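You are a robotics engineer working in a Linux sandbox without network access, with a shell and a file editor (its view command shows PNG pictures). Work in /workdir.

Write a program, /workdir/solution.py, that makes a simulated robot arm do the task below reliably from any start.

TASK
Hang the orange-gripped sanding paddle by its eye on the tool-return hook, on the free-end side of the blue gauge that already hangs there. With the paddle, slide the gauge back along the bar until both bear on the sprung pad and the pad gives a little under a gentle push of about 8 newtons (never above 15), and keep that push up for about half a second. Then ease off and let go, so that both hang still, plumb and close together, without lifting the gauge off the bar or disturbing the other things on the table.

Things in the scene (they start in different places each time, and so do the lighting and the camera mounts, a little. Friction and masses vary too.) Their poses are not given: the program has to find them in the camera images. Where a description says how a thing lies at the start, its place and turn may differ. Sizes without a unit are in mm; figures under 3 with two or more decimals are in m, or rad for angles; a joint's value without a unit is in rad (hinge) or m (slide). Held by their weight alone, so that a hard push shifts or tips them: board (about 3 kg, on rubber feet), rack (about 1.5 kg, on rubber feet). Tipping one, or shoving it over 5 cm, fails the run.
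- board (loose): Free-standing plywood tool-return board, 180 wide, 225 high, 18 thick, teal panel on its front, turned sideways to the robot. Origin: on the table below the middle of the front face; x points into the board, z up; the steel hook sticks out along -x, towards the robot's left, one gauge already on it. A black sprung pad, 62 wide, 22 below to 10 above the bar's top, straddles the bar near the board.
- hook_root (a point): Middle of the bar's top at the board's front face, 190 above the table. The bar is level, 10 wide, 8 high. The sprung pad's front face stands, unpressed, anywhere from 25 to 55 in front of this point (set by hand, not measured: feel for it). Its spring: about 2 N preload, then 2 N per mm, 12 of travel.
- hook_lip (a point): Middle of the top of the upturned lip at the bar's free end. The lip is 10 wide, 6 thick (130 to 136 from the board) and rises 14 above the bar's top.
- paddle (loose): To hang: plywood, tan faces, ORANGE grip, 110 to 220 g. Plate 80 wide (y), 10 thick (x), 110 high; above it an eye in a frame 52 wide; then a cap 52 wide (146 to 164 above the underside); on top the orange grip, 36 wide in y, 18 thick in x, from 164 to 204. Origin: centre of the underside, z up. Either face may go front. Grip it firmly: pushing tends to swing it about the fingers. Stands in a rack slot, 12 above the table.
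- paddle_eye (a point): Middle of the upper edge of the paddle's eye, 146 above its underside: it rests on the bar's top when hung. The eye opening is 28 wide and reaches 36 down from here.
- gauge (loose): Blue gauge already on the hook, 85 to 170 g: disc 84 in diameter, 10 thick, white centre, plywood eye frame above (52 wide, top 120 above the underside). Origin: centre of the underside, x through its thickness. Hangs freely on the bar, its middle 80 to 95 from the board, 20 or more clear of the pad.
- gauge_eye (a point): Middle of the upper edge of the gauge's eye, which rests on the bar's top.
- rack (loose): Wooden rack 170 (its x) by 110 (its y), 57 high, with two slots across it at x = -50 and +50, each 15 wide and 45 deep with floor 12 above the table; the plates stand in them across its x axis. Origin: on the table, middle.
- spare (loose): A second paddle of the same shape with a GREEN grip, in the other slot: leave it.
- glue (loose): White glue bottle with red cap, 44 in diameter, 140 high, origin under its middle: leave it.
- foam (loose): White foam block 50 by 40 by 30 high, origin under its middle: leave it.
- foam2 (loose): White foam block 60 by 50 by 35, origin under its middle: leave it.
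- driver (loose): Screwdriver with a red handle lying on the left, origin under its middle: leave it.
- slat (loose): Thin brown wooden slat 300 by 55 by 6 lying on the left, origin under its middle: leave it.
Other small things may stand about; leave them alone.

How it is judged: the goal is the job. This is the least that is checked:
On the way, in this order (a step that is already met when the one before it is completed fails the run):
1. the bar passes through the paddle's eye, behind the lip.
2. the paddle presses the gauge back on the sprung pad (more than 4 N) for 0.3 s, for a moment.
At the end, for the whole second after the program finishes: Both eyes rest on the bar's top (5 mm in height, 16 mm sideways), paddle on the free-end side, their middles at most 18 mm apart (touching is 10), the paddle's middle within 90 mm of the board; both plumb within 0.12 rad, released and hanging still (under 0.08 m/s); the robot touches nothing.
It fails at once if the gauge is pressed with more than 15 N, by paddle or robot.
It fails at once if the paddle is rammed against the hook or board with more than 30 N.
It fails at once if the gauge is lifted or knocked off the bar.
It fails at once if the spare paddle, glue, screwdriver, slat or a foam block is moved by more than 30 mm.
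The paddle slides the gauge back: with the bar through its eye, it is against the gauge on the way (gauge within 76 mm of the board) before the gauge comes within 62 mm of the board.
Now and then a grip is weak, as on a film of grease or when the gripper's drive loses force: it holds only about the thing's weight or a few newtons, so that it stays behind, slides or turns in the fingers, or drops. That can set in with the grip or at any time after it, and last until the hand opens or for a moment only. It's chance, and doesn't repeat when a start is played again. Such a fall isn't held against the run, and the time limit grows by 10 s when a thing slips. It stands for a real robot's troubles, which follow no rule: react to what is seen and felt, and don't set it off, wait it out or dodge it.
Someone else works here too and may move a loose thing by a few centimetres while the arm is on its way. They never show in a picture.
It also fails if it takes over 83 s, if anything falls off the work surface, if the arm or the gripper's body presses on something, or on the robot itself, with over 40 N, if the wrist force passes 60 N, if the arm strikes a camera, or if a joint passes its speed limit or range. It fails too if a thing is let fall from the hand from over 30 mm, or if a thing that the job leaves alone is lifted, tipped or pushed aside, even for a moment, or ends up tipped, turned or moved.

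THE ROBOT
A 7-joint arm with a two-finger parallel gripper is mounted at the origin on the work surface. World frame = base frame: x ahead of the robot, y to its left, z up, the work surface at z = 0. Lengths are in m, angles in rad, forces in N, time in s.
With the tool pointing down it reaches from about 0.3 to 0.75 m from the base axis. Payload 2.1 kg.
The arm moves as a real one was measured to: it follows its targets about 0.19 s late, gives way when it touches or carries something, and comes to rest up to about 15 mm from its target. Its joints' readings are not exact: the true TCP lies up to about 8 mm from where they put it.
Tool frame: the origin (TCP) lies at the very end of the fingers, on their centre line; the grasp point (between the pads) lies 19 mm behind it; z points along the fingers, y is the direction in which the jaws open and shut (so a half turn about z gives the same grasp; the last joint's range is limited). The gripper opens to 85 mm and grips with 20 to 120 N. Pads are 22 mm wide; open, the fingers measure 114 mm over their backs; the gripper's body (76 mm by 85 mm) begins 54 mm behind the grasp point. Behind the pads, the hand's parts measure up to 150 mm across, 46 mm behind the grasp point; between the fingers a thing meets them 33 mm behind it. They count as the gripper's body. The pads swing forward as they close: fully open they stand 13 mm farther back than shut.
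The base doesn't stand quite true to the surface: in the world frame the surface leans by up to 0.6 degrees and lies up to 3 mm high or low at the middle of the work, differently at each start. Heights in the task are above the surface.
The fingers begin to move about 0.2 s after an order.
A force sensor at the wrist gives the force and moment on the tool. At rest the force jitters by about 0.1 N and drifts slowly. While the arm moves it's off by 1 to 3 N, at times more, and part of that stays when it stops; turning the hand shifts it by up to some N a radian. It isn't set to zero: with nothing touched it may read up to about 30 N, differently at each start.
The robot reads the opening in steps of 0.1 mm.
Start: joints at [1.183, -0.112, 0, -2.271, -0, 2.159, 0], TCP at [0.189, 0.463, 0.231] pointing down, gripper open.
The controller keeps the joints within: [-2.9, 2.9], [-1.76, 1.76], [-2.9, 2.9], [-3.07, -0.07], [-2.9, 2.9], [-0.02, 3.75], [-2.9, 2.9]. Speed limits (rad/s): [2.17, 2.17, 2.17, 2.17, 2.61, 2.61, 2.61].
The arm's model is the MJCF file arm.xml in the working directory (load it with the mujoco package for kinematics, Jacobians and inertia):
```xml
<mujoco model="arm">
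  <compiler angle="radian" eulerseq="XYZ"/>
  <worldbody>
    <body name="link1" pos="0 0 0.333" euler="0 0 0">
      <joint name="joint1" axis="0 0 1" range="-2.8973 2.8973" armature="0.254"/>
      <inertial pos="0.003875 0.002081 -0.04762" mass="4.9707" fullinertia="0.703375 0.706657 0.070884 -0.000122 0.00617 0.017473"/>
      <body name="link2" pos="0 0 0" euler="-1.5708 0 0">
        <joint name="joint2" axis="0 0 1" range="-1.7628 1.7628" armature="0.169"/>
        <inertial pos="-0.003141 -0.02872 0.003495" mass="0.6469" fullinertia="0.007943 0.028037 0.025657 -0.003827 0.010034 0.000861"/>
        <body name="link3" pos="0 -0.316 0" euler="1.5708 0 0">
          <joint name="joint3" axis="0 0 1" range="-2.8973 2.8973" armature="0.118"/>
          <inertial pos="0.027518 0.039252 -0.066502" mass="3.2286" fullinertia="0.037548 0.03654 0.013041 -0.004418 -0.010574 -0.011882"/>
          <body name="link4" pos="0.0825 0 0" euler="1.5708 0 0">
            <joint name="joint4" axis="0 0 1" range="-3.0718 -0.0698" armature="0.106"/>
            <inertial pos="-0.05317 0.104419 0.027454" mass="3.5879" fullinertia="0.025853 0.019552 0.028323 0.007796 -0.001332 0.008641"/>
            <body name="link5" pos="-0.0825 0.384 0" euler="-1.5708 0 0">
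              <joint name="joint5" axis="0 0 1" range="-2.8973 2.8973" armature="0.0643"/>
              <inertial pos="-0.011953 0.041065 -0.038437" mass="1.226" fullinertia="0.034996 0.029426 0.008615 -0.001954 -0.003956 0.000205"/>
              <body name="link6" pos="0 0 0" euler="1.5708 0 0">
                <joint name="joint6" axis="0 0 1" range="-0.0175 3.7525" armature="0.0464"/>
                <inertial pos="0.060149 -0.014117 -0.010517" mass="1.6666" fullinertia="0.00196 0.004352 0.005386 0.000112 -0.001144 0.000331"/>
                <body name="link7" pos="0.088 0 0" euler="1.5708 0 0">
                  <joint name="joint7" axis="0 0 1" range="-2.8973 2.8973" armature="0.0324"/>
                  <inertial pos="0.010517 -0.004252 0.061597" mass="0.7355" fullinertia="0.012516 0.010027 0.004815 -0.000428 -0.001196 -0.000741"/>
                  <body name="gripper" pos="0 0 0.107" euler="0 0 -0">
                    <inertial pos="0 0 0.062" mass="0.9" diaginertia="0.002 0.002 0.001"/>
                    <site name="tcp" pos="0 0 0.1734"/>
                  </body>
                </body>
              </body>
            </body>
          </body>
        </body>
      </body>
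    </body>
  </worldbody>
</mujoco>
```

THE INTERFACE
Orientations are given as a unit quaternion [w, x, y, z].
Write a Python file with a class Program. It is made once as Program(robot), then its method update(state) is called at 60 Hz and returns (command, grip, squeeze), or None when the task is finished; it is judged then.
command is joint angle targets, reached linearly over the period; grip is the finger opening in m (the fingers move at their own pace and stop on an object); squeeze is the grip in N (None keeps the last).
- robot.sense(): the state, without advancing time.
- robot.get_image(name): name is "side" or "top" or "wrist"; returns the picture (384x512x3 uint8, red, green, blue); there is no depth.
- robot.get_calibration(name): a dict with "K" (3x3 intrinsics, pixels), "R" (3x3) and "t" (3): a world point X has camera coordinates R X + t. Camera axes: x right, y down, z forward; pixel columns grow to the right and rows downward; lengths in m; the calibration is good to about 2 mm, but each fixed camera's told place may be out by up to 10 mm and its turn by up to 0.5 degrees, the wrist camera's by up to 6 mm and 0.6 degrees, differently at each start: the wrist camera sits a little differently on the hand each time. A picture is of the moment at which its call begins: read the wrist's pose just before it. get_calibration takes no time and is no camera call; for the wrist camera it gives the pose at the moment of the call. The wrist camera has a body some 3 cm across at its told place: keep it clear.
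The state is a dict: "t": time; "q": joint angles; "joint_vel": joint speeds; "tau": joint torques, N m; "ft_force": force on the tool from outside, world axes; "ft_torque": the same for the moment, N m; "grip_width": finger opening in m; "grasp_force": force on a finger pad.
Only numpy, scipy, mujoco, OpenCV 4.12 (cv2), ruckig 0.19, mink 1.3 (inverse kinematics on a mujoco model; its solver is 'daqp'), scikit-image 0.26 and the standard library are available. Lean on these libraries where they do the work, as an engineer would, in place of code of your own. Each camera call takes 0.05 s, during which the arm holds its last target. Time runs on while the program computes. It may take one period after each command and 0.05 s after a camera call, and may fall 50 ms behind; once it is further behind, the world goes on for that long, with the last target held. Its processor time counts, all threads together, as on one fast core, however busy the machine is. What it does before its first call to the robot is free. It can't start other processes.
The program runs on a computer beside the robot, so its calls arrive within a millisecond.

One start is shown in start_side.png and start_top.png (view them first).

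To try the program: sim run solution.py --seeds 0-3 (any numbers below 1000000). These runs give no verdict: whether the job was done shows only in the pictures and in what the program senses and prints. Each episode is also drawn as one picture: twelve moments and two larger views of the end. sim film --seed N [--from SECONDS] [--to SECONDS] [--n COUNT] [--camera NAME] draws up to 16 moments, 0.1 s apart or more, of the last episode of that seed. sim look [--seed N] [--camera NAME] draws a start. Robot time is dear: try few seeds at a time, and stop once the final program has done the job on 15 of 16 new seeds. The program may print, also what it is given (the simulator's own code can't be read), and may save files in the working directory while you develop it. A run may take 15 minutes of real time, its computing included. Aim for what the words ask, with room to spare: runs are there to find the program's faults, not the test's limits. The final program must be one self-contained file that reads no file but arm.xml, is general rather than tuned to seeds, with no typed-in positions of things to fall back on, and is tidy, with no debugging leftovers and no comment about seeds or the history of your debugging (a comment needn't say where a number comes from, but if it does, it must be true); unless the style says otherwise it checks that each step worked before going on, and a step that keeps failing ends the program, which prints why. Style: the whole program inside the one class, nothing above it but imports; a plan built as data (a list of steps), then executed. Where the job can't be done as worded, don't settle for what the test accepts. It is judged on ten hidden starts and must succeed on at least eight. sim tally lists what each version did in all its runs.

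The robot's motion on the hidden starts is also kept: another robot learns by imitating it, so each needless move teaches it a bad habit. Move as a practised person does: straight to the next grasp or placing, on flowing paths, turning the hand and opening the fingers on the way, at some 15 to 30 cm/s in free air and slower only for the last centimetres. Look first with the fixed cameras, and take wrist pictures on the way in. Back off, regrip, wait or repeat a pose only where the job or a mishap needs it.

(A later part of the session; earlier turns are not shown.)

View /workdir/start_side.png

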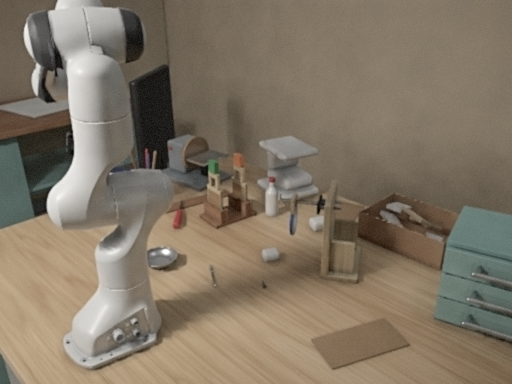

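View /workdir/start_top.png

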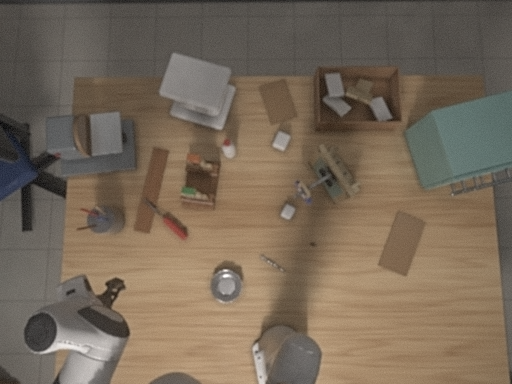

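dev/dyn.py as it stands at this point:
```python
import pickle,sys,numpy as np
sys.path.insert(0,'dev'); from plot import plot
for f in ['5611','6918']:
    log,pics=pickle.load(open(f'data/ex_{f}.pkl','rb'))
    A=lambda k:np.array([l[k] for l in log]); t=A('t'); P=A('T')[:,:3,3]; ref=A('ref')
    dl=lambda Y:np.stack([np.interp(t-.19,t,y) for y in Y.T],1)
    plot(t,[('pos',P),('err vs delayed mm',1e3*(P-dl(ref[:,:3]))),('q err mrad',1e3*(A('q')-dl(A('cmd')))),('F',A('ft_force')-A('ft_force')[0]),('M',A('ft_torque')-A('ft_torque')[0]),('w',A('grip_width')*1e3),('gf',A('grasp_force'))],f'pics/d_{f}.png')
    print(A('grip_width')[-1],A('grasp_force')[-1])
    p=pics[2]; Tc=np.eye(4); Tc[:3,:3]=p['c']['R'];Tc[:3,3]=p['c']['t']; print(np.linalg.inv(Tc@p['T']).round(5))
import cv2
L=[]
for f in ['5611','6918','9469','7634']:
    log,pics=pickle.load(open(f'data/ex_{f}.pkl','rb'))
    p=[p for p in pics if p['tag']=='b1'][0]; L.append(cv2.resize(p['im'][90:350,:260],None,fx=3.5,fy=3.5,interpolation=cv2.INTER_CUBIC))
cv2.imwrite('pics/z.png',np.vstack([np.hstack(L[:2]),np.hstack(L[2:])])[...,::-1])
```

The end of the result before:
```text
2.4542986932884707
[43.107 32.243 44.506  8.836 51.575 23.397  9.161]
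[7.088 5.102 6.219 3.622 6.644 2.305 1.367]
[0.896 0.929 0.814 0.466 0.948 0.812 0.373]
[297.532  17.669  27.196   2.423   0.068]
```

```bash
cd /workdir; cat > dev/ch.py <<'E'
import pickle,cv2,numpy as np
rows=[]
for f,tag in [('5611','b1'),('6918','b1'),('9469','b1'),('6918','p1')]:
    log,pics=pickle.load(open(f'data/ex_{f}.pkl','rb'))
    im=[p for p in pics if p['tag']==tag][0]['im'].astype('f4'); R,G,B=im.transpose(2,0,1)
    rows.append(np.hstack([np.clip(c,0,255).astype('u1') for c in [(R-G)*2+60,(B-R)*1.5+140,(G-.6*R-.4*B)*8+128,(R-2*G+B)*4+100]]))
cv2.imwrite('pics/c.png',np.vstack(rows))
E
python dev/ch.py
```

View /workdir/pics/c.png

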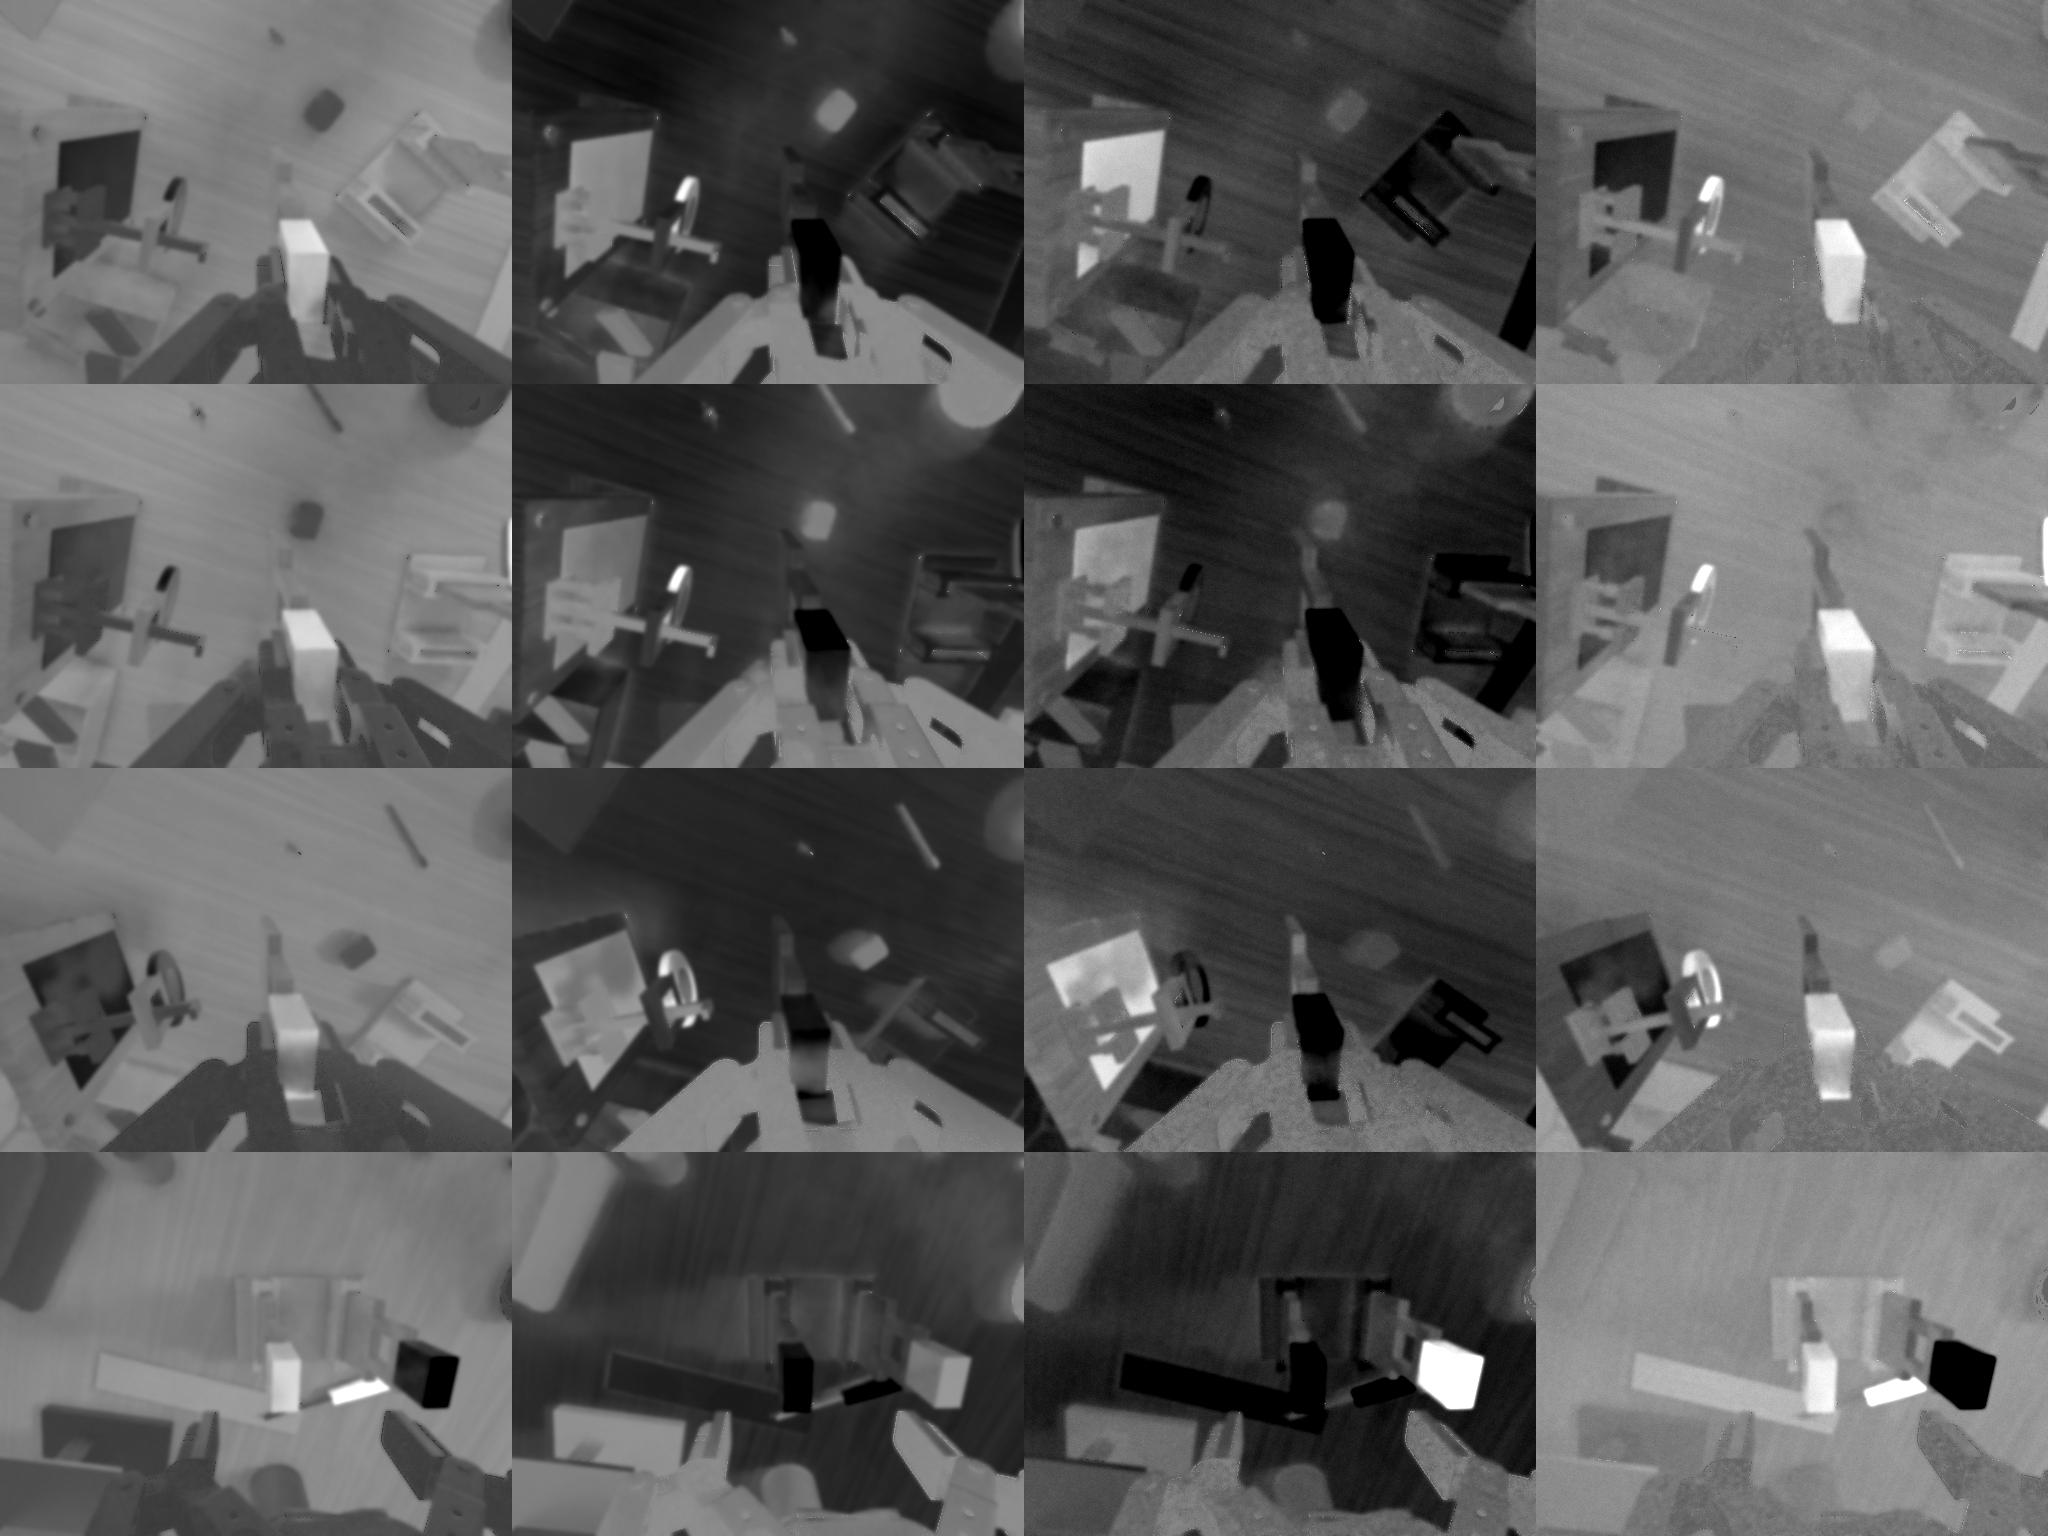

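```bash
cd /workdir; cat > dev/meas.py <<'E'
import pickle,numpy as np
from scipy.optimize import least_squares
from scipy.spatial.transform import Rotation as Rot
np.set_printoptions(precision=1,suppress=True)
for f,off,pts,q in [('5611',(0,0),[((78,80),(0,-.09,.225)),((75,830),(0,.09,.225)),((508,88),(0,-.09,0)),((461,470),(0,.09,0)),((708,588),(-.133,0,.204))],
   [((208,185),-.001),((495,140),-.001),((187,660),-.001),((157,362),0),((148,550),0),((168,364),-.004),((162,556),-.004),((246,336),-.004),((523,447),-.0865),((515,641),-.0865)]),
  ('9469',(0,910),[((398,1105),(0,-.09,0)),((680,1457),(-.133,0,.204)),((183,1517),(-.004,-.005,.19)),((192,1543),(-.004,.005,.19))],[((78,1287),-.001),((398,1158),-.001),((282,1725),-.001),((101,1465),0),((187,1637),0)])]:
    log,pics=pickle.load(open(f'data/ex_{f}.pkl','rb')); c=[p for p in pics if p['tag']=='b1'][0]['c']
    uv=lambda p:(np.array(p)-off+.5)/3.5-.5+(0,90)
    T=lambda x:(Rot.from_euler('z',x[3]).as_matrix(),x[:3])
    def res(x):
        R,t=T(x); X=np.array([p[1] for p in pts])@R.T+t; u=(X@c['R'].T+c['t'])@c['K'].T
        return np.r_[(u[:,:2]/u[:,2:]-[uv(p[0]) for p in pts]).ravel(),x[2]*100]
    o=least_squares(res,[.55,-.25,0,-1.3]); print(o.x*1000,o.fun); R,t=T(o.x)
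    for p,x in q:
        r=R.T@c['R'].T@np.linalg.solve(c['K'],[*uv(p),1]); C=R.T@(-c['R'].T@c['t']-t); print(p,(C+r*(x-C[0])/r[0])*1e3)
E
python dev/meas.py
```

```text
[  584.   -246.1    -2.7 -1466.5] [ 0.6  0.7  0.5  1.3  1.3 -3.7  0.4  1.1 -2.2 -0.5 -0.3]
(208, 185) [ -1.  -66.1 188. ]
(495, 140) [ -1.  -64.6  13. ]
(187, 660) [ -1.   64.3 188.5]
(157, 362) [  0.  -25.8 201.8]
(148, 550) [  0.   23.  203.2]
(168, 364) [ -4.  -26.9 204.1]
(162, 556) [ -4.   23.2 204.1]
(246, 336) [ -4.  -25.9 175.3]
(523, 447) [-86.5 -26.8 205.8]
(515, 641) [-86.5  37.3 188.3]
[  584.8  -285.9     8.1 -1013.2] [ 0.3 -2.7 -1.7  0.1 -0.3 -0.4  1.9  2.   0.8]
(78, 1287) [ -1.  -65.3 185. ]
(398, 1158) [ -1.  -67.2  20.5]
(282, 1725) [ -1.   61.8 187.1]
(101, 1465) [  0.  -25.5 200. ]
(187, 1637) [  0.   22.9 200. ]
```

```bash
cd /workdir; cat > dev/vis.py <<'E'
import itertools, numpy as np, cv2
from types import SimpleNamespace as NS
from scipy.spatial.transform import Rotation
class V:
    TONES={'orange':(1,-1,0),'ply':(-1.5,3,-1.5),'teal':(-1,1,0),'steel':(-1,0,1),'blue':(-.5,-.5,1),'dark':(-.15,-.15,-.15),None:(0,0,0)}
    @staticmethod
    def pose(xyz=(0,0,0),rotvec=(0,0,0)):
        xyz=np.asarray(xyz,float); T=np.zeros(xyz.shape[:-1]+(4,4)); T[...,:3,:3]=Rotation.from_rotvec(np.array(rotvec,float)).as_matrix(); T[...,:3,3]=xyz; T[...,3,3]=1; return T
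    def solid(s,boxes):
        lo=np.array([b[1:][0::2] for b in boxes])*1e-3; hi=np.array([b[1:][1::2] for b in boxes])*1e-3
        tone=np.array([s.TONES[b[0]] for b in boxes],float); rows=[]; E=np.eye(3)
        for k,b in enumerate(boxes):
            if b[0] is None: continue
            mid,half=(lo[k]+hi[k])/2,(hi[k]-lo[k])/2
            for a,s1,s2 in itertools.product(range(3),(-1,1),(-1,1)):
                if half[a]<.002: continue
                n1,n2=s1*E[(a+1)%3],s2*E[(a+2)%3]; n=int(np.clip(np.sqrt(half[a]*2e3)*1.3,3,14))
                for u in (np.arange(n)+1)/(n+1)*2-1: rows.append((mid+half*(n1+n2+u*E[a]),E[a],n1,n2,tone[k]))
        P,D,N1,N2,C=np.array(rows).transpose(1,0,2)
        return NS(lo=lo,hi=hi,box_tone=tone,P=P,D=D,N1=N1,N2=N2,tone=C)
    def outline(s,pic,solid,pose):
        T=pic.cam@pose; eye=np.linalg.inv(T)[:3,3]; ray=solid.P-eye
        k=np.flatnonzero((ray*solid.N1).sum(1)*(ray*solid.N2).sum(1)<0)
        P,ray,tone=solid.P[k],ray[k],solid.tone[k]
        out=np.cross(ray,solid.D[k]); out*=(np.sign((out*(solid.N1+solid.N2)[k]).sum(1))/np.linalg.norm(out,axis=1))[:,None]
        X=P@T[:3,:3].T+T[:3,3]; uv=(X/X[:,2:])@pic.K[:2].T
        n=out@T[:2,:3].T; n/=np.linalg.norm(n,axis=1)[:,None]
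        beside=(ray+out*X[:,2:]*1.5/pic.K[0,0])[:,None]
        a,b=(solid.lo-eye)/beside,(solid.hi-eye)/beside
        near,far=np.minimum(a,b).max(2),np.maximum(a,b).min(2)
        alike=(tone[:,None]==solid.box_tone).all(2)
        hidden=((near<far)&(((near<.99)&(far>0))|alike)).any(1)
        ok=~hidden&(X[:,2]>.03)&(uv>4).all(1)&(uv<np.array(pic.rgb.shape[1::-1])-5).all(1)
        return P[ok],uv[ok],n[ok],tone[ok]
    def search(s,pic,solid,pose,spans,step):
        P,uv,n,tone=s.outline(pic,solid,pose)
        if len(P)<12: return pose,0
        reach=np.linalg.norm(P,axis=1).mean()
        axes=[np.linspace(-w,w,2*int(np.ceil(w/d))+1) for w,d in zip(spans,[step]*3+[step/reach]*3)]
        G=np.stack(np.meshgrid(*axes),-1).reshape(-1,6); C=pose@s.pose(G[:,:3],G[:,3:])
        blur=max(.7,.45*step*pic.K[0,0]/np.linalg.norm((pic.cam@pose)[:3,3]))
        soft=cv2.GaussianBlur(pic.rgb,(0,0),blur)
        u=((pic.K@(pic.cam@C)[:,:3]).reshape(-1,4).astype('f4')@np.c_[P,np.ones(len(P))].T.astype('f4')).reshape(len(C),3,-1)
        x,y=u[:,0]/u[:,2],u[:,1]/u[:,2]; d=(n*(blur+.7)).astype('f4')
        at=lambda sg:cv2.remap(soft,x+sg*d[:,0],y+sg*d[:,1],cv2.INTER_LINEAR,borderMode=cv2.BORDER_REPLICATE)
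        score=np.tanh(np.einsum('mnc,nc->mn',at(-1)-at(1),tone.astype('f4'))/15).mean(1)
        return C[score.argmax()],score.max()
    def edges(s,pic,solid,pose,reach):
        P,uv,n,tone=s.outline(pic,solid,pose)
        if len(P)<8: return None
        off=np.arange(-reach-2,reach+3); xy=(uv[:,None]+off[:,None]*n[:,None]).astype('f4')
        prof=np.einsum('nkc,nc->nk',cv2.remap(pic.rgb,xy,None,cv2.INTER_LINEAR,borderMode=cv2.BORDER_REPLICATE),tone)
        drop=prof[:,:-2]-prof[:,2:]; i=np.arange(len(P))
        j=(drop[:,1:-1]*np.exp(-.5*(off[2:-2]/reach)**2)).argmax(1)+1
        a,b,c=drop[i,j-1],drop[i,j],drop[i,j+1]
        d=off[j+1]+np.clip(.5*(a-c)/np.minimum(a-2*b+c,-1e-3),-1,1)
        return P,uv,n,d,np.clip((b-1.5)/5,0,1)
    def fit(s,pic,solid,pose,prior,sigma,reaches=(6,4,3)):
        for reach in reaches:
            e=s.edges(pic,solid,pose,reach)
            if e is None: return pose,0
            P,uv,n,d,w=e; T=pic.cam@pose; X=P@T[:3,:3].T+T[:3,3]
            g=(np.c_[n,-(n*X[:,:2]).sum(1)/X[:,2]]*pic.K[0,0]/X[:,2:])@T[:3,:3]
            J=np.c_[g,np.cross(P,g)]; back=np.linalg.inv(pose)@prior
            x0=np.r_[back[:3,3],Rotation.from_matrix(back[:3,:3]).as_rotvec()]; L=np.diag(np.asarray(sigma,float)**-2); x=np.zeros(6)
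            for scale in np.geomspace(reach,reach/5,4):
                W=w/(1+((J@x-d)/scale)**2)**2*.5
                x=np.linalg.solve((J.T*W)@J+L,(J.T*W)@d+L@x0)
            pose=pose@s.pose(x[:3],x[3:])
        return pose,np.mean(w*(np.abs(J@x-d)<1.2))
    def draw(s,pic,solid,pose,z=2):
        im=cv2.resize(pic.rgb.astype('u1'),None,fx=z,fy=z,interpolation=cv2.INTER_CUBIC); e=s.edges(pic,solid,pose,3)
        if e:
            for p,d,w in zip(e[1],e[3],e[4]): cv2.circle(im,tuple(np.round((p+.5)*z-.5).astype(int)),1,(0,255,0) if abs(d)<1.2 and w>.5 else (255,0,255),-1)
        return im
    def paddle(s): return s.solid([('orange',-9,9,-18,18,18,58),('ply',-5,5,-26,26,0,18),('ply',-5,5,-26,-14,-36,0),('ply',-5,5,14,26,-36,0),('ply',-5,5,-40,40,-146,-36)])
    def board(s,p=(65,-175,-3,25,-20,12,4,-188)):
        return s.solid([('ply',0,18,-90,90,p[7],35),('teal',-1,0,-p[0],p[0],p[1],p[2]),('steel',-p[6],0,-p[3],p[3],p[4],p[5]),('steel',-136,-4,-5,5,-8,0),('steel',-136,-130,-5,5,0,14)])
def mkpic(p,tool=False):
    c=p['c']; T=np.eye(4); T[:3,:3]=c['R']; T[:3,3]=c['t']
    return NS(rgb=cv2.GaussianBlur(p['im'].astype('f4'),(0,0),.7),K=c['K'],cam=T@p['T'] if tool else T)
def show(T): return np.r_[T[:3,3]*1e3,Rotation.from_matrix(T[:3,:3]).as_euler('xyz',True)].round(1)
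E
cat > dev/t2.py <<'E'
import sys,pickle,time; sys.path.insert(0,'dev'); from vis import *
np.set_printoptions(suppress=True,linewidth=150)
v=V(); B=v.board(); Pd=v.paddle(); ims=[]; obs=[]
for f,b in [('5611',(.584,-.246,-1.46)),('6918',(.535,-.16,-1.5)),('9469',(.585,-.286,-1.0))]:
    log,pics=pickle.load(open(f'data/ex_{f}.pkl','rb')); W={p['tag']:p for p in pics if p['cam']=='wrist'}
    T=W['p2']['T']; P0=v.pose((*T[:2,3],.158),(0,0,np.arctan2(T[1,0],T[0,0])-np.pi/2))
    for tag in ['p0','p1','p2','p3']:
        pic=mkpic(W[tag]); t=time.time(); p,sc=v.search(pic,Pd,P0,(.04,.04,0,0,0,0),.004); p,q=v.fit(pic,Pd,p,p,(.02,.02,.005,.01,.05,.1)); print(f,tag,show(p),round(sc,2),round(q,2),round(time.time()-t,3))
        if tag=='p1': ims.append(v.draw(pic,Pd,p))
    H=np.linalg.inv(W['p3']['T'])@p; print('   in hand',show(H))
    for tag in ['p4','b0','b1','b2']:
        pic=mkpic(W[tag],True); p,q=v.fit(pic,Pd,H,H,(.005,.01,.01,.1,.02,.02)); print(f,tag,'hand',show(p),round(q,2))
    ims.append(v.draw(pic,Pd,p))
    B0=v.pose((b[0],b[1],.19),(0,0,b[2]))
    for tag in ['b0','b1','b2']:
        pic=mkpic(W[tag]); t=time.time(); p,sc=v.search(pic,B,B0,(.04,.04,0,0,0,.15),.005); p,q=v.fit(pic,B,p,p,(.02,.02,.006,.012,.012,.1)); print(f,tag,show(p),'lip',show(p@v.pose((-.133,0,0)))[:3],round(sc,2),round(q,2),round(time.time()-t,3)); obs.append((pic,p))
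        if tag=='b1': ims.append(v.draw(pic,B,p))
cv2.imwrite('pics/z.png',np.vstack([np.hstack([i[150:,:700] for i in ims[k:k+3]]) for k in (0,3,6)])[...,::-1])
E
OMP_NUM_THREADS=1 python dev/t2.py
```

View /workdir/pics/z.png

```text
5611 p0 [501.8 114.1 155.7   0.3   0.7 -18.4] 0.51 0.8 0.012
5611 p1 [501.4 115.  156.2   0.3   0.5 -18.1] 0.55 0.68 0.009
5611 p2 [500.6 116.8 156.    0.6   1.  -17.3] 0.56 0.6 0.008
5611 p3 [500.2 118.7 153.2   0.5   1.4 -17.4] 0.55 0.63 0.008
   in hand [   2.8   -5.8   28.8 -178.2   -1.1   85.6]
5611 p4 hand [   3.4   -5.9   30.8 -178.9   -0.6   85.3] 0.47
5611 b0 hand [   2.8   -5.6   29.2 -178.3   -0.9   85.3] 0.36
5611 b1 hand [   3.    -5.8   28.6 -177.4   -1.3   85.3] 0.35
5611 b2 hand [   2.4   -5.5   27.9 -178.5   -1.    85.3] 0.34
5611 b0 [ 582.6 -246.4  188.3    0.2   -0.2  -84.3] lip [ 569.4 -114.1  187.9] 0.59 0.57 0.032
5611 b1 [ 582.2 -245.3  189.8    0.4   -0.2  -84.5] lip [ 569.3 -112.9  189.3] 0.61 0.56 0.028
5611 b2 [ 581.9 -244.4  190.6    0.4   -0.2  -84.4] lip [ 568.9 -112.   190.1] 0.61 0.58 0.028
6918 p0 [525.6 319.6 160.3  -0.1  -0.1  18.3] 0.44 0.79 0.01
6918 p1 [523.5 320.2 161.5  -0.    0.1  19.6] 0.52 0.65 0.007
6918 p2 [523.5 320.7 164.4   0.1  -0.7  16.2] 0.5 0.53 0.009
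6918 p3 [516.9 322.2 156.5  -0.2   0.4  21.4] 0.54 0.58 0.008
   in hand [   4.2   -7.5   24.  -178.9    0.2   84.7]
6918 p4 hand [  3.8  -7.2  24.7 179.9   0.6  84.4] 0.48
6918 b0 hand [   3.5   -6.8   23.  -179.7    0.8   84.1] 0.37
6918 b1 hand [   3.8   -7.2   24.1 -179.7    0.6   84.3] 0.4
6918 b2 hand [   4.4   -7.4   25.7 -179.8    0.6   84.5] 0.41
6918 b0 [ 560.6 -157.7  197.4    0.2   -0.7  -86.3] lip [552.  -25.  195.7] 0.51 0.62 0.031
6918 b1 [ 559.2 -155.2  198.9    0.4   -0.8  -86.1] lip [550.2 -22.5 197. ] 0.48 0.56 0.024
6918 b2 [ 559.5 -155.   197.7    0.3   -0.6  -86.1] lip [550.5 -22.3 196.2] 0.43 0.49 0.027
9469 p0 [506.  171.3 159.3   0.1  -0.4 -14.6] 0.57 0.9 0.007
9469 p1 [504.8 172.3 159.8   0.2  -0.3 -13.9] 0.58 0.84 0.007
9469 p2 [503.9 173.1 160.4   0.   -0.4 -13.9] 0.64 0.84 0.008
9469 p3 [496.  177.1 159.2   0.3  -0.8 -10. ] 0.54 0.65 0.008
   in hand [   4.5    1.5   22.8 -178.6    0.6   85. ]
9469 p4 hand [   3.3    2.    22.  -179.     1.    84.5] 0.55
9469 b0 hand [   3.7    1.6   21.9 -178.6    0.9   84.5] 0.53
9469 b1 hand [   3.4    1.8   21.5 -178.5    0.6   84.8] 0.5
9469 b2 hand [   3.4    1.9   21.7 -178.7    0.8   84.9] 0.45
9469 b0 [ 587.3 -291.   191.9   -0.3   -0.6  -59.1] lip [ 519.  -176.9  190.6] 0.53 0.6 0.024
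9469 b1 [ 585.7 -288.5  194.1   -0.2   -0.8  -59.3] lip [ 517.7 -174.1  192.2] 0.51 0.57 0.028
9469 b2 [ 585.  -287.4  195.    -0.1   -0.9  -59.3] lip [ 517.1 -173.1  193. ] 0.5 0.53 0.025
```

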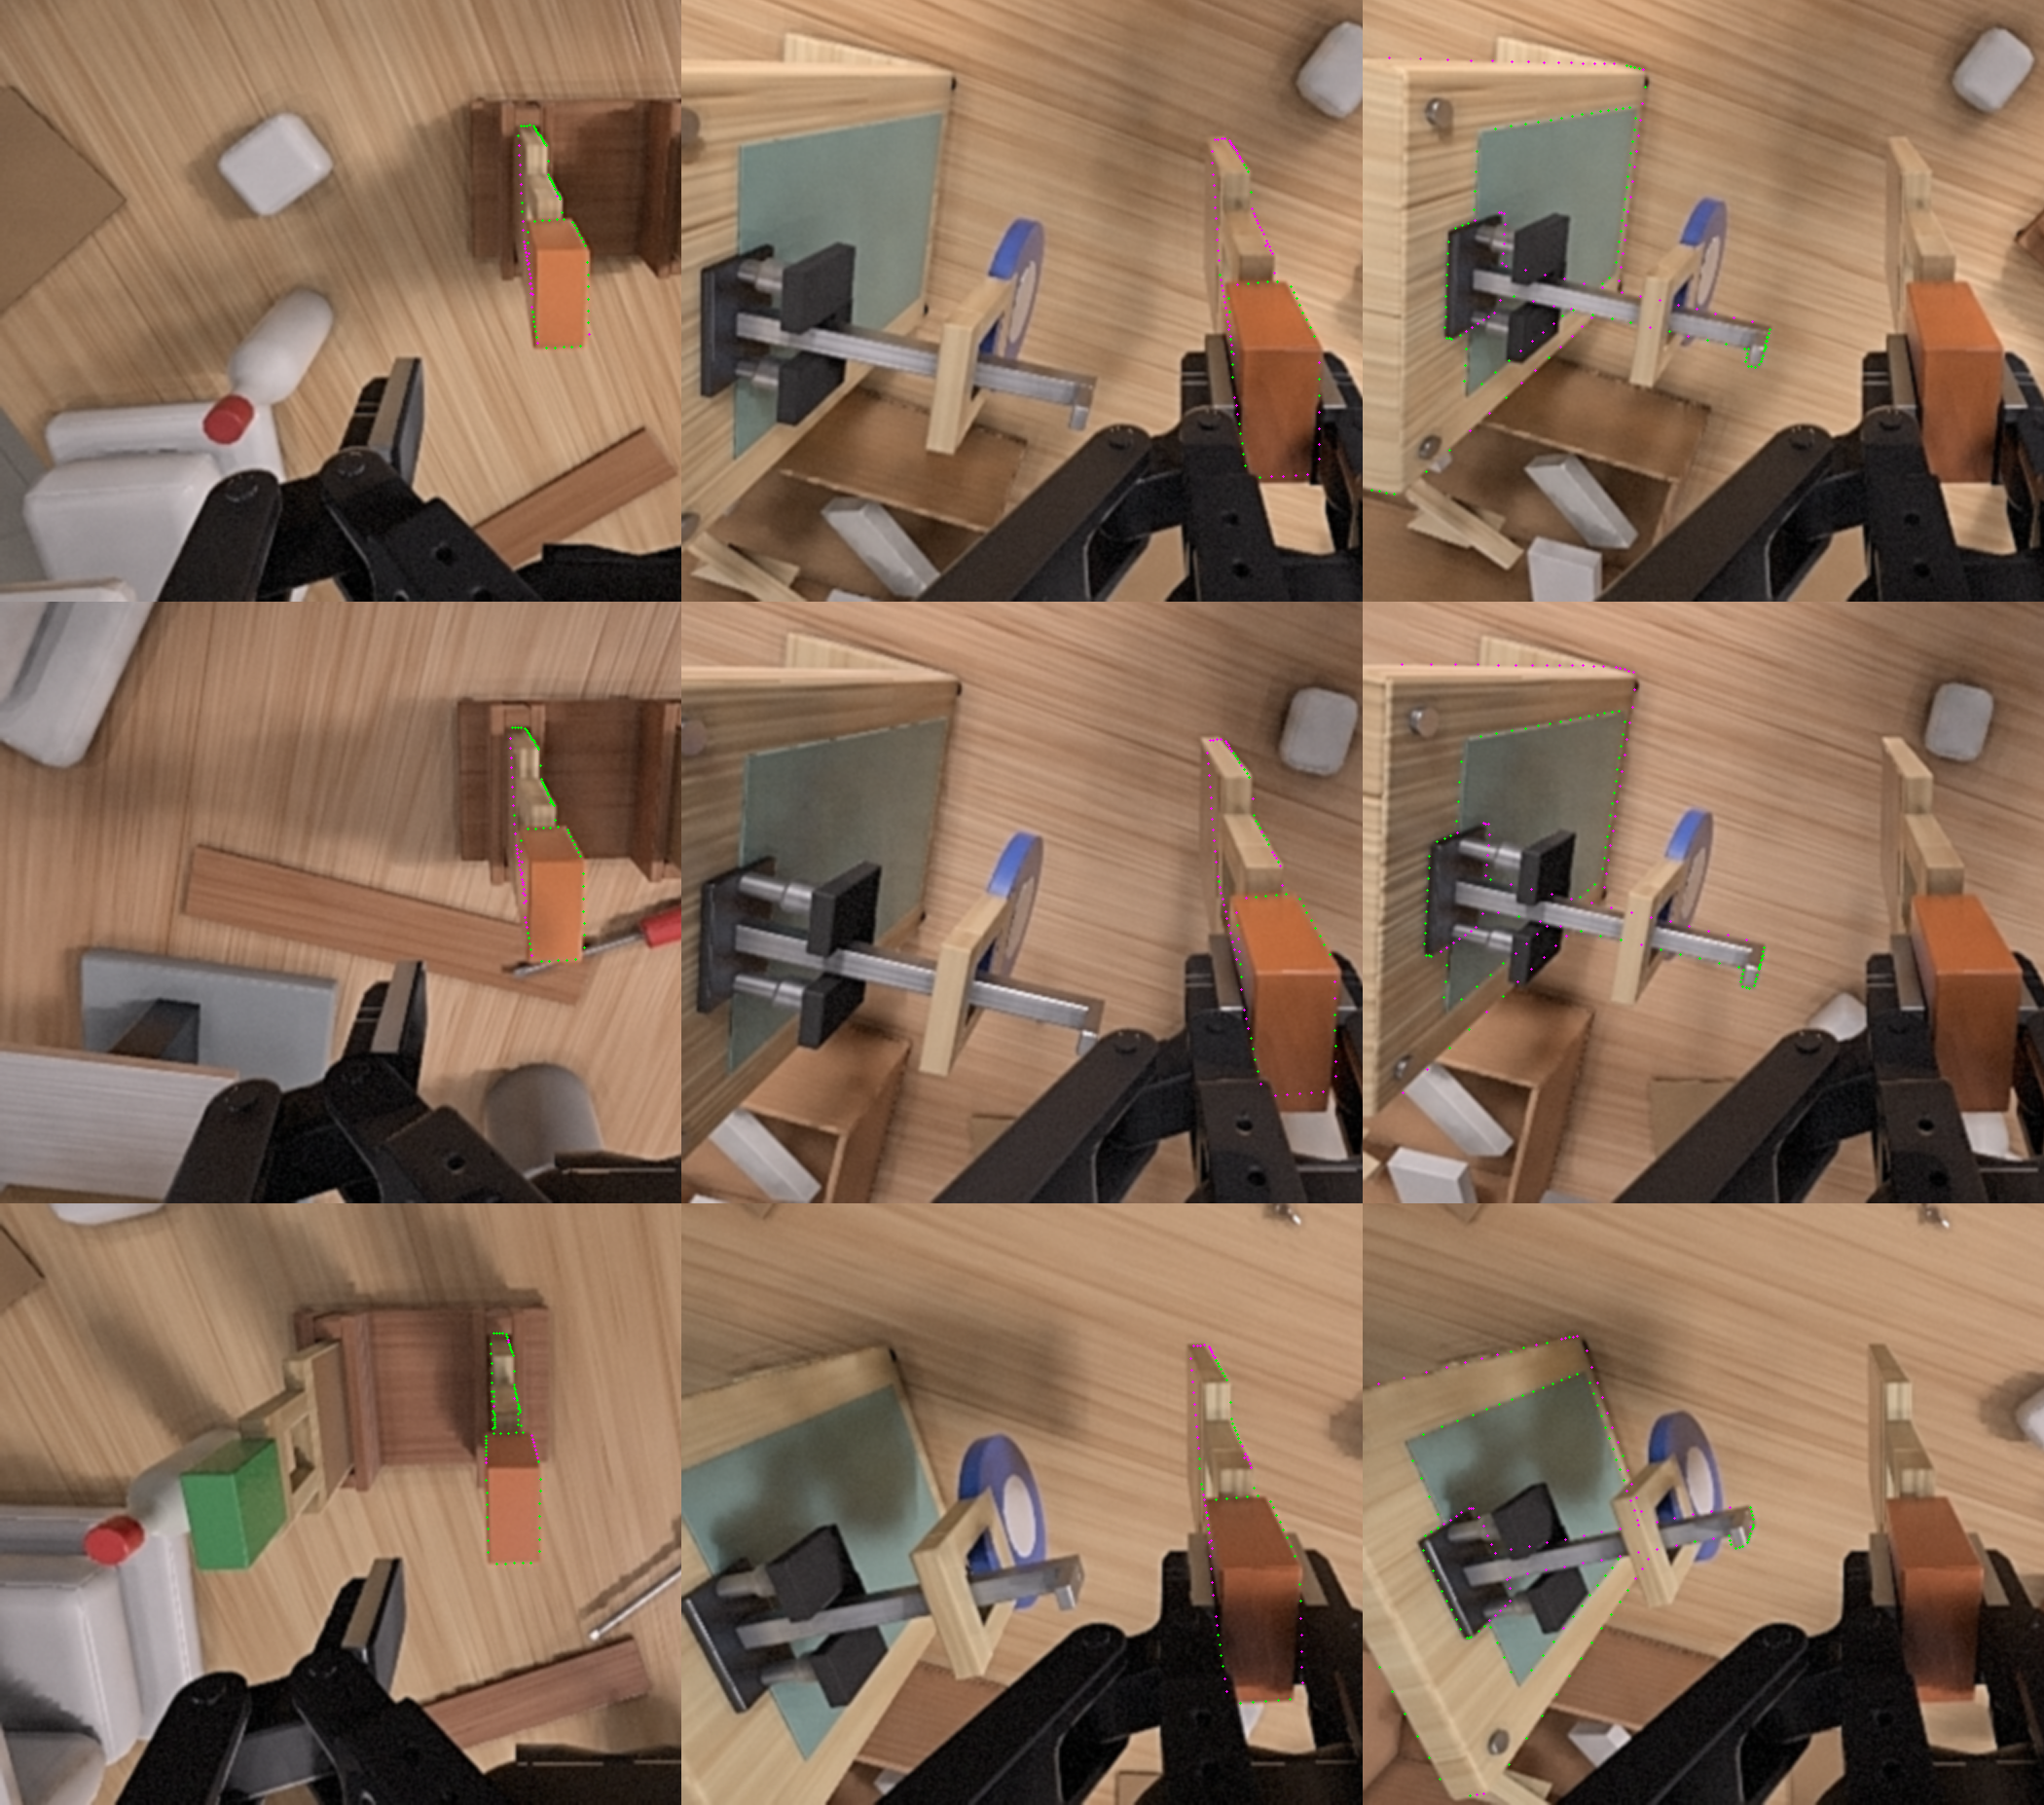

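```bash
cd /workdir; python - <<'E'
s=open('dev/vis.py').read()
s=s.replace("def outline(s,pic,solid,pose):","def outline(s,pic,solid,pose,creases=False):")
s=s.replace("""        k=np.flatnonzero((ray*solid.N1).sum(1)*(ray*solid.N2).sum(1)<0)
""","""        f1,f2=(ray*solid.N1).sum(1),(ray*solid.N2).sum(1); crease=np.maximum(f1,f2)<-.06*np.linalg.norm(ray,axis=1)
        k=np.flatnonzero((f1*f2<0)|(crease&creases)); crease=crease[k]
""")
s=s.replace("hidden=((near<far)&(((near<.99)&(far>0))|alike)).any(1)","hidden=((near<far)&(((near<.97)&(far>0))|(alike&~crease[:,None]))).any(1)")
s=s.replace("def edges(s,pic,solid,pose,reach):\n        P,uv,n,tone=s.outline(pic,solid,pose)","def edges(s,pic,solid,pose,reach):\n        fine=reach<=2; P,uv,n,tone=s.outline(pic,solid,pose,fine and s.CR)")
s=s.replace("""        prof=np.einsum('nkc,nc->nk',cv2.remap(pic.rgb,xy,None,cv2.INTER_LINEAR,borderMode=cv2.BORDER_REPLICATE),tone)
        drop=prof[:,:-2]-prof[:,2:]; i""","""        prof=cv2.remap(pic.rgb,xy,None,cv2.INTER_LINEAR,borderMode=cv2.BORDER_REPLICATE); step=prof[:,:-2]-prof[:,2:]
        drop=np.sqrt((.3*step.mean(2))**2+step.var(2)*3) if fine else np.einsum('nkc,nc->nk',step,tone); i""")
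s=s.replace("reaches=(6,4,3)","reaches=(10,5,3,2,2)").replace("class V:","class V:\n    CR=True").replace("e=s.edges(pic,solid,pose,3)","e=s.edges(pic,solid,pose,2)").replace("reach/5,4","max(reach/5,.8),4")
open('dev/vis.py','w').write(s)
s=open('dev/t2.py').read()
s=s.replace("    H=np.linalg.inv(W['p3']['T'])@p; print('   in hand',show(H))","    H=np.linalg.inv(W['p3']['T'])@p2; print('   in hand',show(H)); H[:3,:3]=Rotation.from_euler('xyz',[*Rotation.from_matrix(H[:3,:3]).as_euler('xyz')[:1],0,np.pi/2]).as_matrix(); H[1,3]=(np.linalg.inv(W['p3']['T'])@p)[1,3]")
s=s.replace("        if tag=='p1'","        if tag=='p2': p2=p\n        if tag=='p1'").replace("(.005,.01,.01,.1,.02,.02)","(.005,.01,.01,.1,.008,.008)")
s+='''
from scipy.optimize import least_squares
par=np.array([65,-175,-3,25,-20,12,4,-188.])
pickle.dump(obs,open('data/obs.pkl','wb'))
'''
open('dev/t2.py','w').write(s)
E
OMP_NUM_THREADS=1 python dev/t2.py
```

View /workdir/pics/z.png

```text
5611 p0 [501.3 113.3 157.5   0.2   0.7 -17.9] 0.51 0.83 0.019
5611 p1 [500.3 114.1 158.4   0.3   1.2 -15.9] 0.55 0.77 0.009
5611 p2 [499.8 117.  155.7   0.6   1.4 -16.1] 0.56 0.62 0.01
5611 p3 [500.  118.5 153.2   0.3   1.4 -17.2] 0.55 0.65 0.01
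   in hand [   1.    -5.6   26.3 -178.1   -1.    84.3]
5611 p4 hand [   2.9   -3.9   30.5 -179.1    0.3   89.8] 0.59
5611 b0 hand [   2.6   -3.6   29.2 -179.2    0.5   90. ] 0.63
5611 b1 hand [   6.4   -6.1   35.9 -178.9   -0.2   89.6] 0.34
5611 b2 hand [   3.    -4.    30.1 -179.1    0.1   89.6] 0.48
5611 b0 [ 582.2 -246.2  189.2    0.3   -0.2  -84.4] lip [ 569.3 -113.9  188.7] 0.59 0.78 0.038
5611 b1 [ 582.4 -245.3  189.5    0.3   -0.3  -84.4] lip [ 569.5 -112.9  188.8] 0.6 0.75 0.032
5611 b2 [ 582.1 -244.3  190.7    0.4   -0.3  -84.3] lip [ 568.9 -112.   189.9] 0.6 0.75 0.028
6918 p0 [525.7 318.7 162.4  -0.2   0.3  18.4] 0.44 0.85 0.01
6918 p1 [524.3 319.1 163.6  -0.1  -0.4  19.3] 0.52 0.67 0.009
6918 p2 [523.9 319.8 166.2   0.5  -0.2  17. ] 0.5 0.68 0.01
6918 p3 [517.9 320.8 160.2  -0.1   0.7  21.4] 0.54 0.52 0.011
   in hand [  -0.2   -1.4   14.4 -178.2    0.6   89.1]
6918 p4 hand [  11.3  -10.5   31.8 -178.    -0.2   89.8] 0.37
6918 b0 hand [  11.8  -10.2   26.6 -178.5    0.1   89.9] 0.37
6918 b1 hand [  10.8   -9.4   25.4 -178.6    0.    89.9] 0.3
6918 b2 hand [   5.9   -6.8   19.6 -176.9   -0.7   89.6] 0.41
6918 b0 [ 560.1 -157.6  197.8    0.5   -0.7  -86.1] lip [551.1 -24.9 196.2] 0.51 0.74 0.033
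6918 b1 [ 558.8 -155.1  198.9    0.7   -0.9  -86.2] lip [550.  -22.4 196.9] 0.46 0.7 0.03
6918 b2 [ 558.3 -154.   199.2    0.7   -0.8  -86. ] lip [548.9 -21.4 197.4] 0.42 0.7 0.027
9469 p0 [506.  171.6 158.6  -0.1  -0.3 -13.7] 0.57 0.84 0.014
9469 p1 [505.  171.8 160.2  -0.1  -0.4 -13.5] 0.58 0.84 0.01
9469 p2 [504.  172.6 160.7  -0.2  -0.4 -13.9] 0.64 0.88 0.01
9469 p3 [495.9 176.2 159.7   0.2  -0.6  -9.7] 0.54 0.59 0.01
   in hand [   2.1   10.4   21.4 -179.     0.2   88.8]
9469 p4 hand [   5.8    2.5   22.4 -176.1   -0.    89.6] 0.49
9469 b0 hand [   8.9    1.4   25.7 -176.4    0.1   89.7] 0.47
9469 b1 hand [   8.7    1.5   25.  -175.7   -0.    89.7] 0.48
9469 b2 hand [   9.9    1.1   25.6 -175.1   -0.2   89.9] 0.46
9469 b0 [ 586.1 -289.7  193.9   -0.1   -1.1  -59.4] lip [ 518.5 -175.3  191.3] 0.51 0.81 0.032
9469 b1 [ 585.7 -288.1  194.4   -0.3   -1.1  -59.4] lip [ 518.1 -173.6  191.9] 0.49 0.76 0.033
9469 b2 [ 585.  -287.   195.3   -0.2   -1.   -59.5] lip [ 517.5 -172.5  192.9] 0.48 0.74 0.038
```

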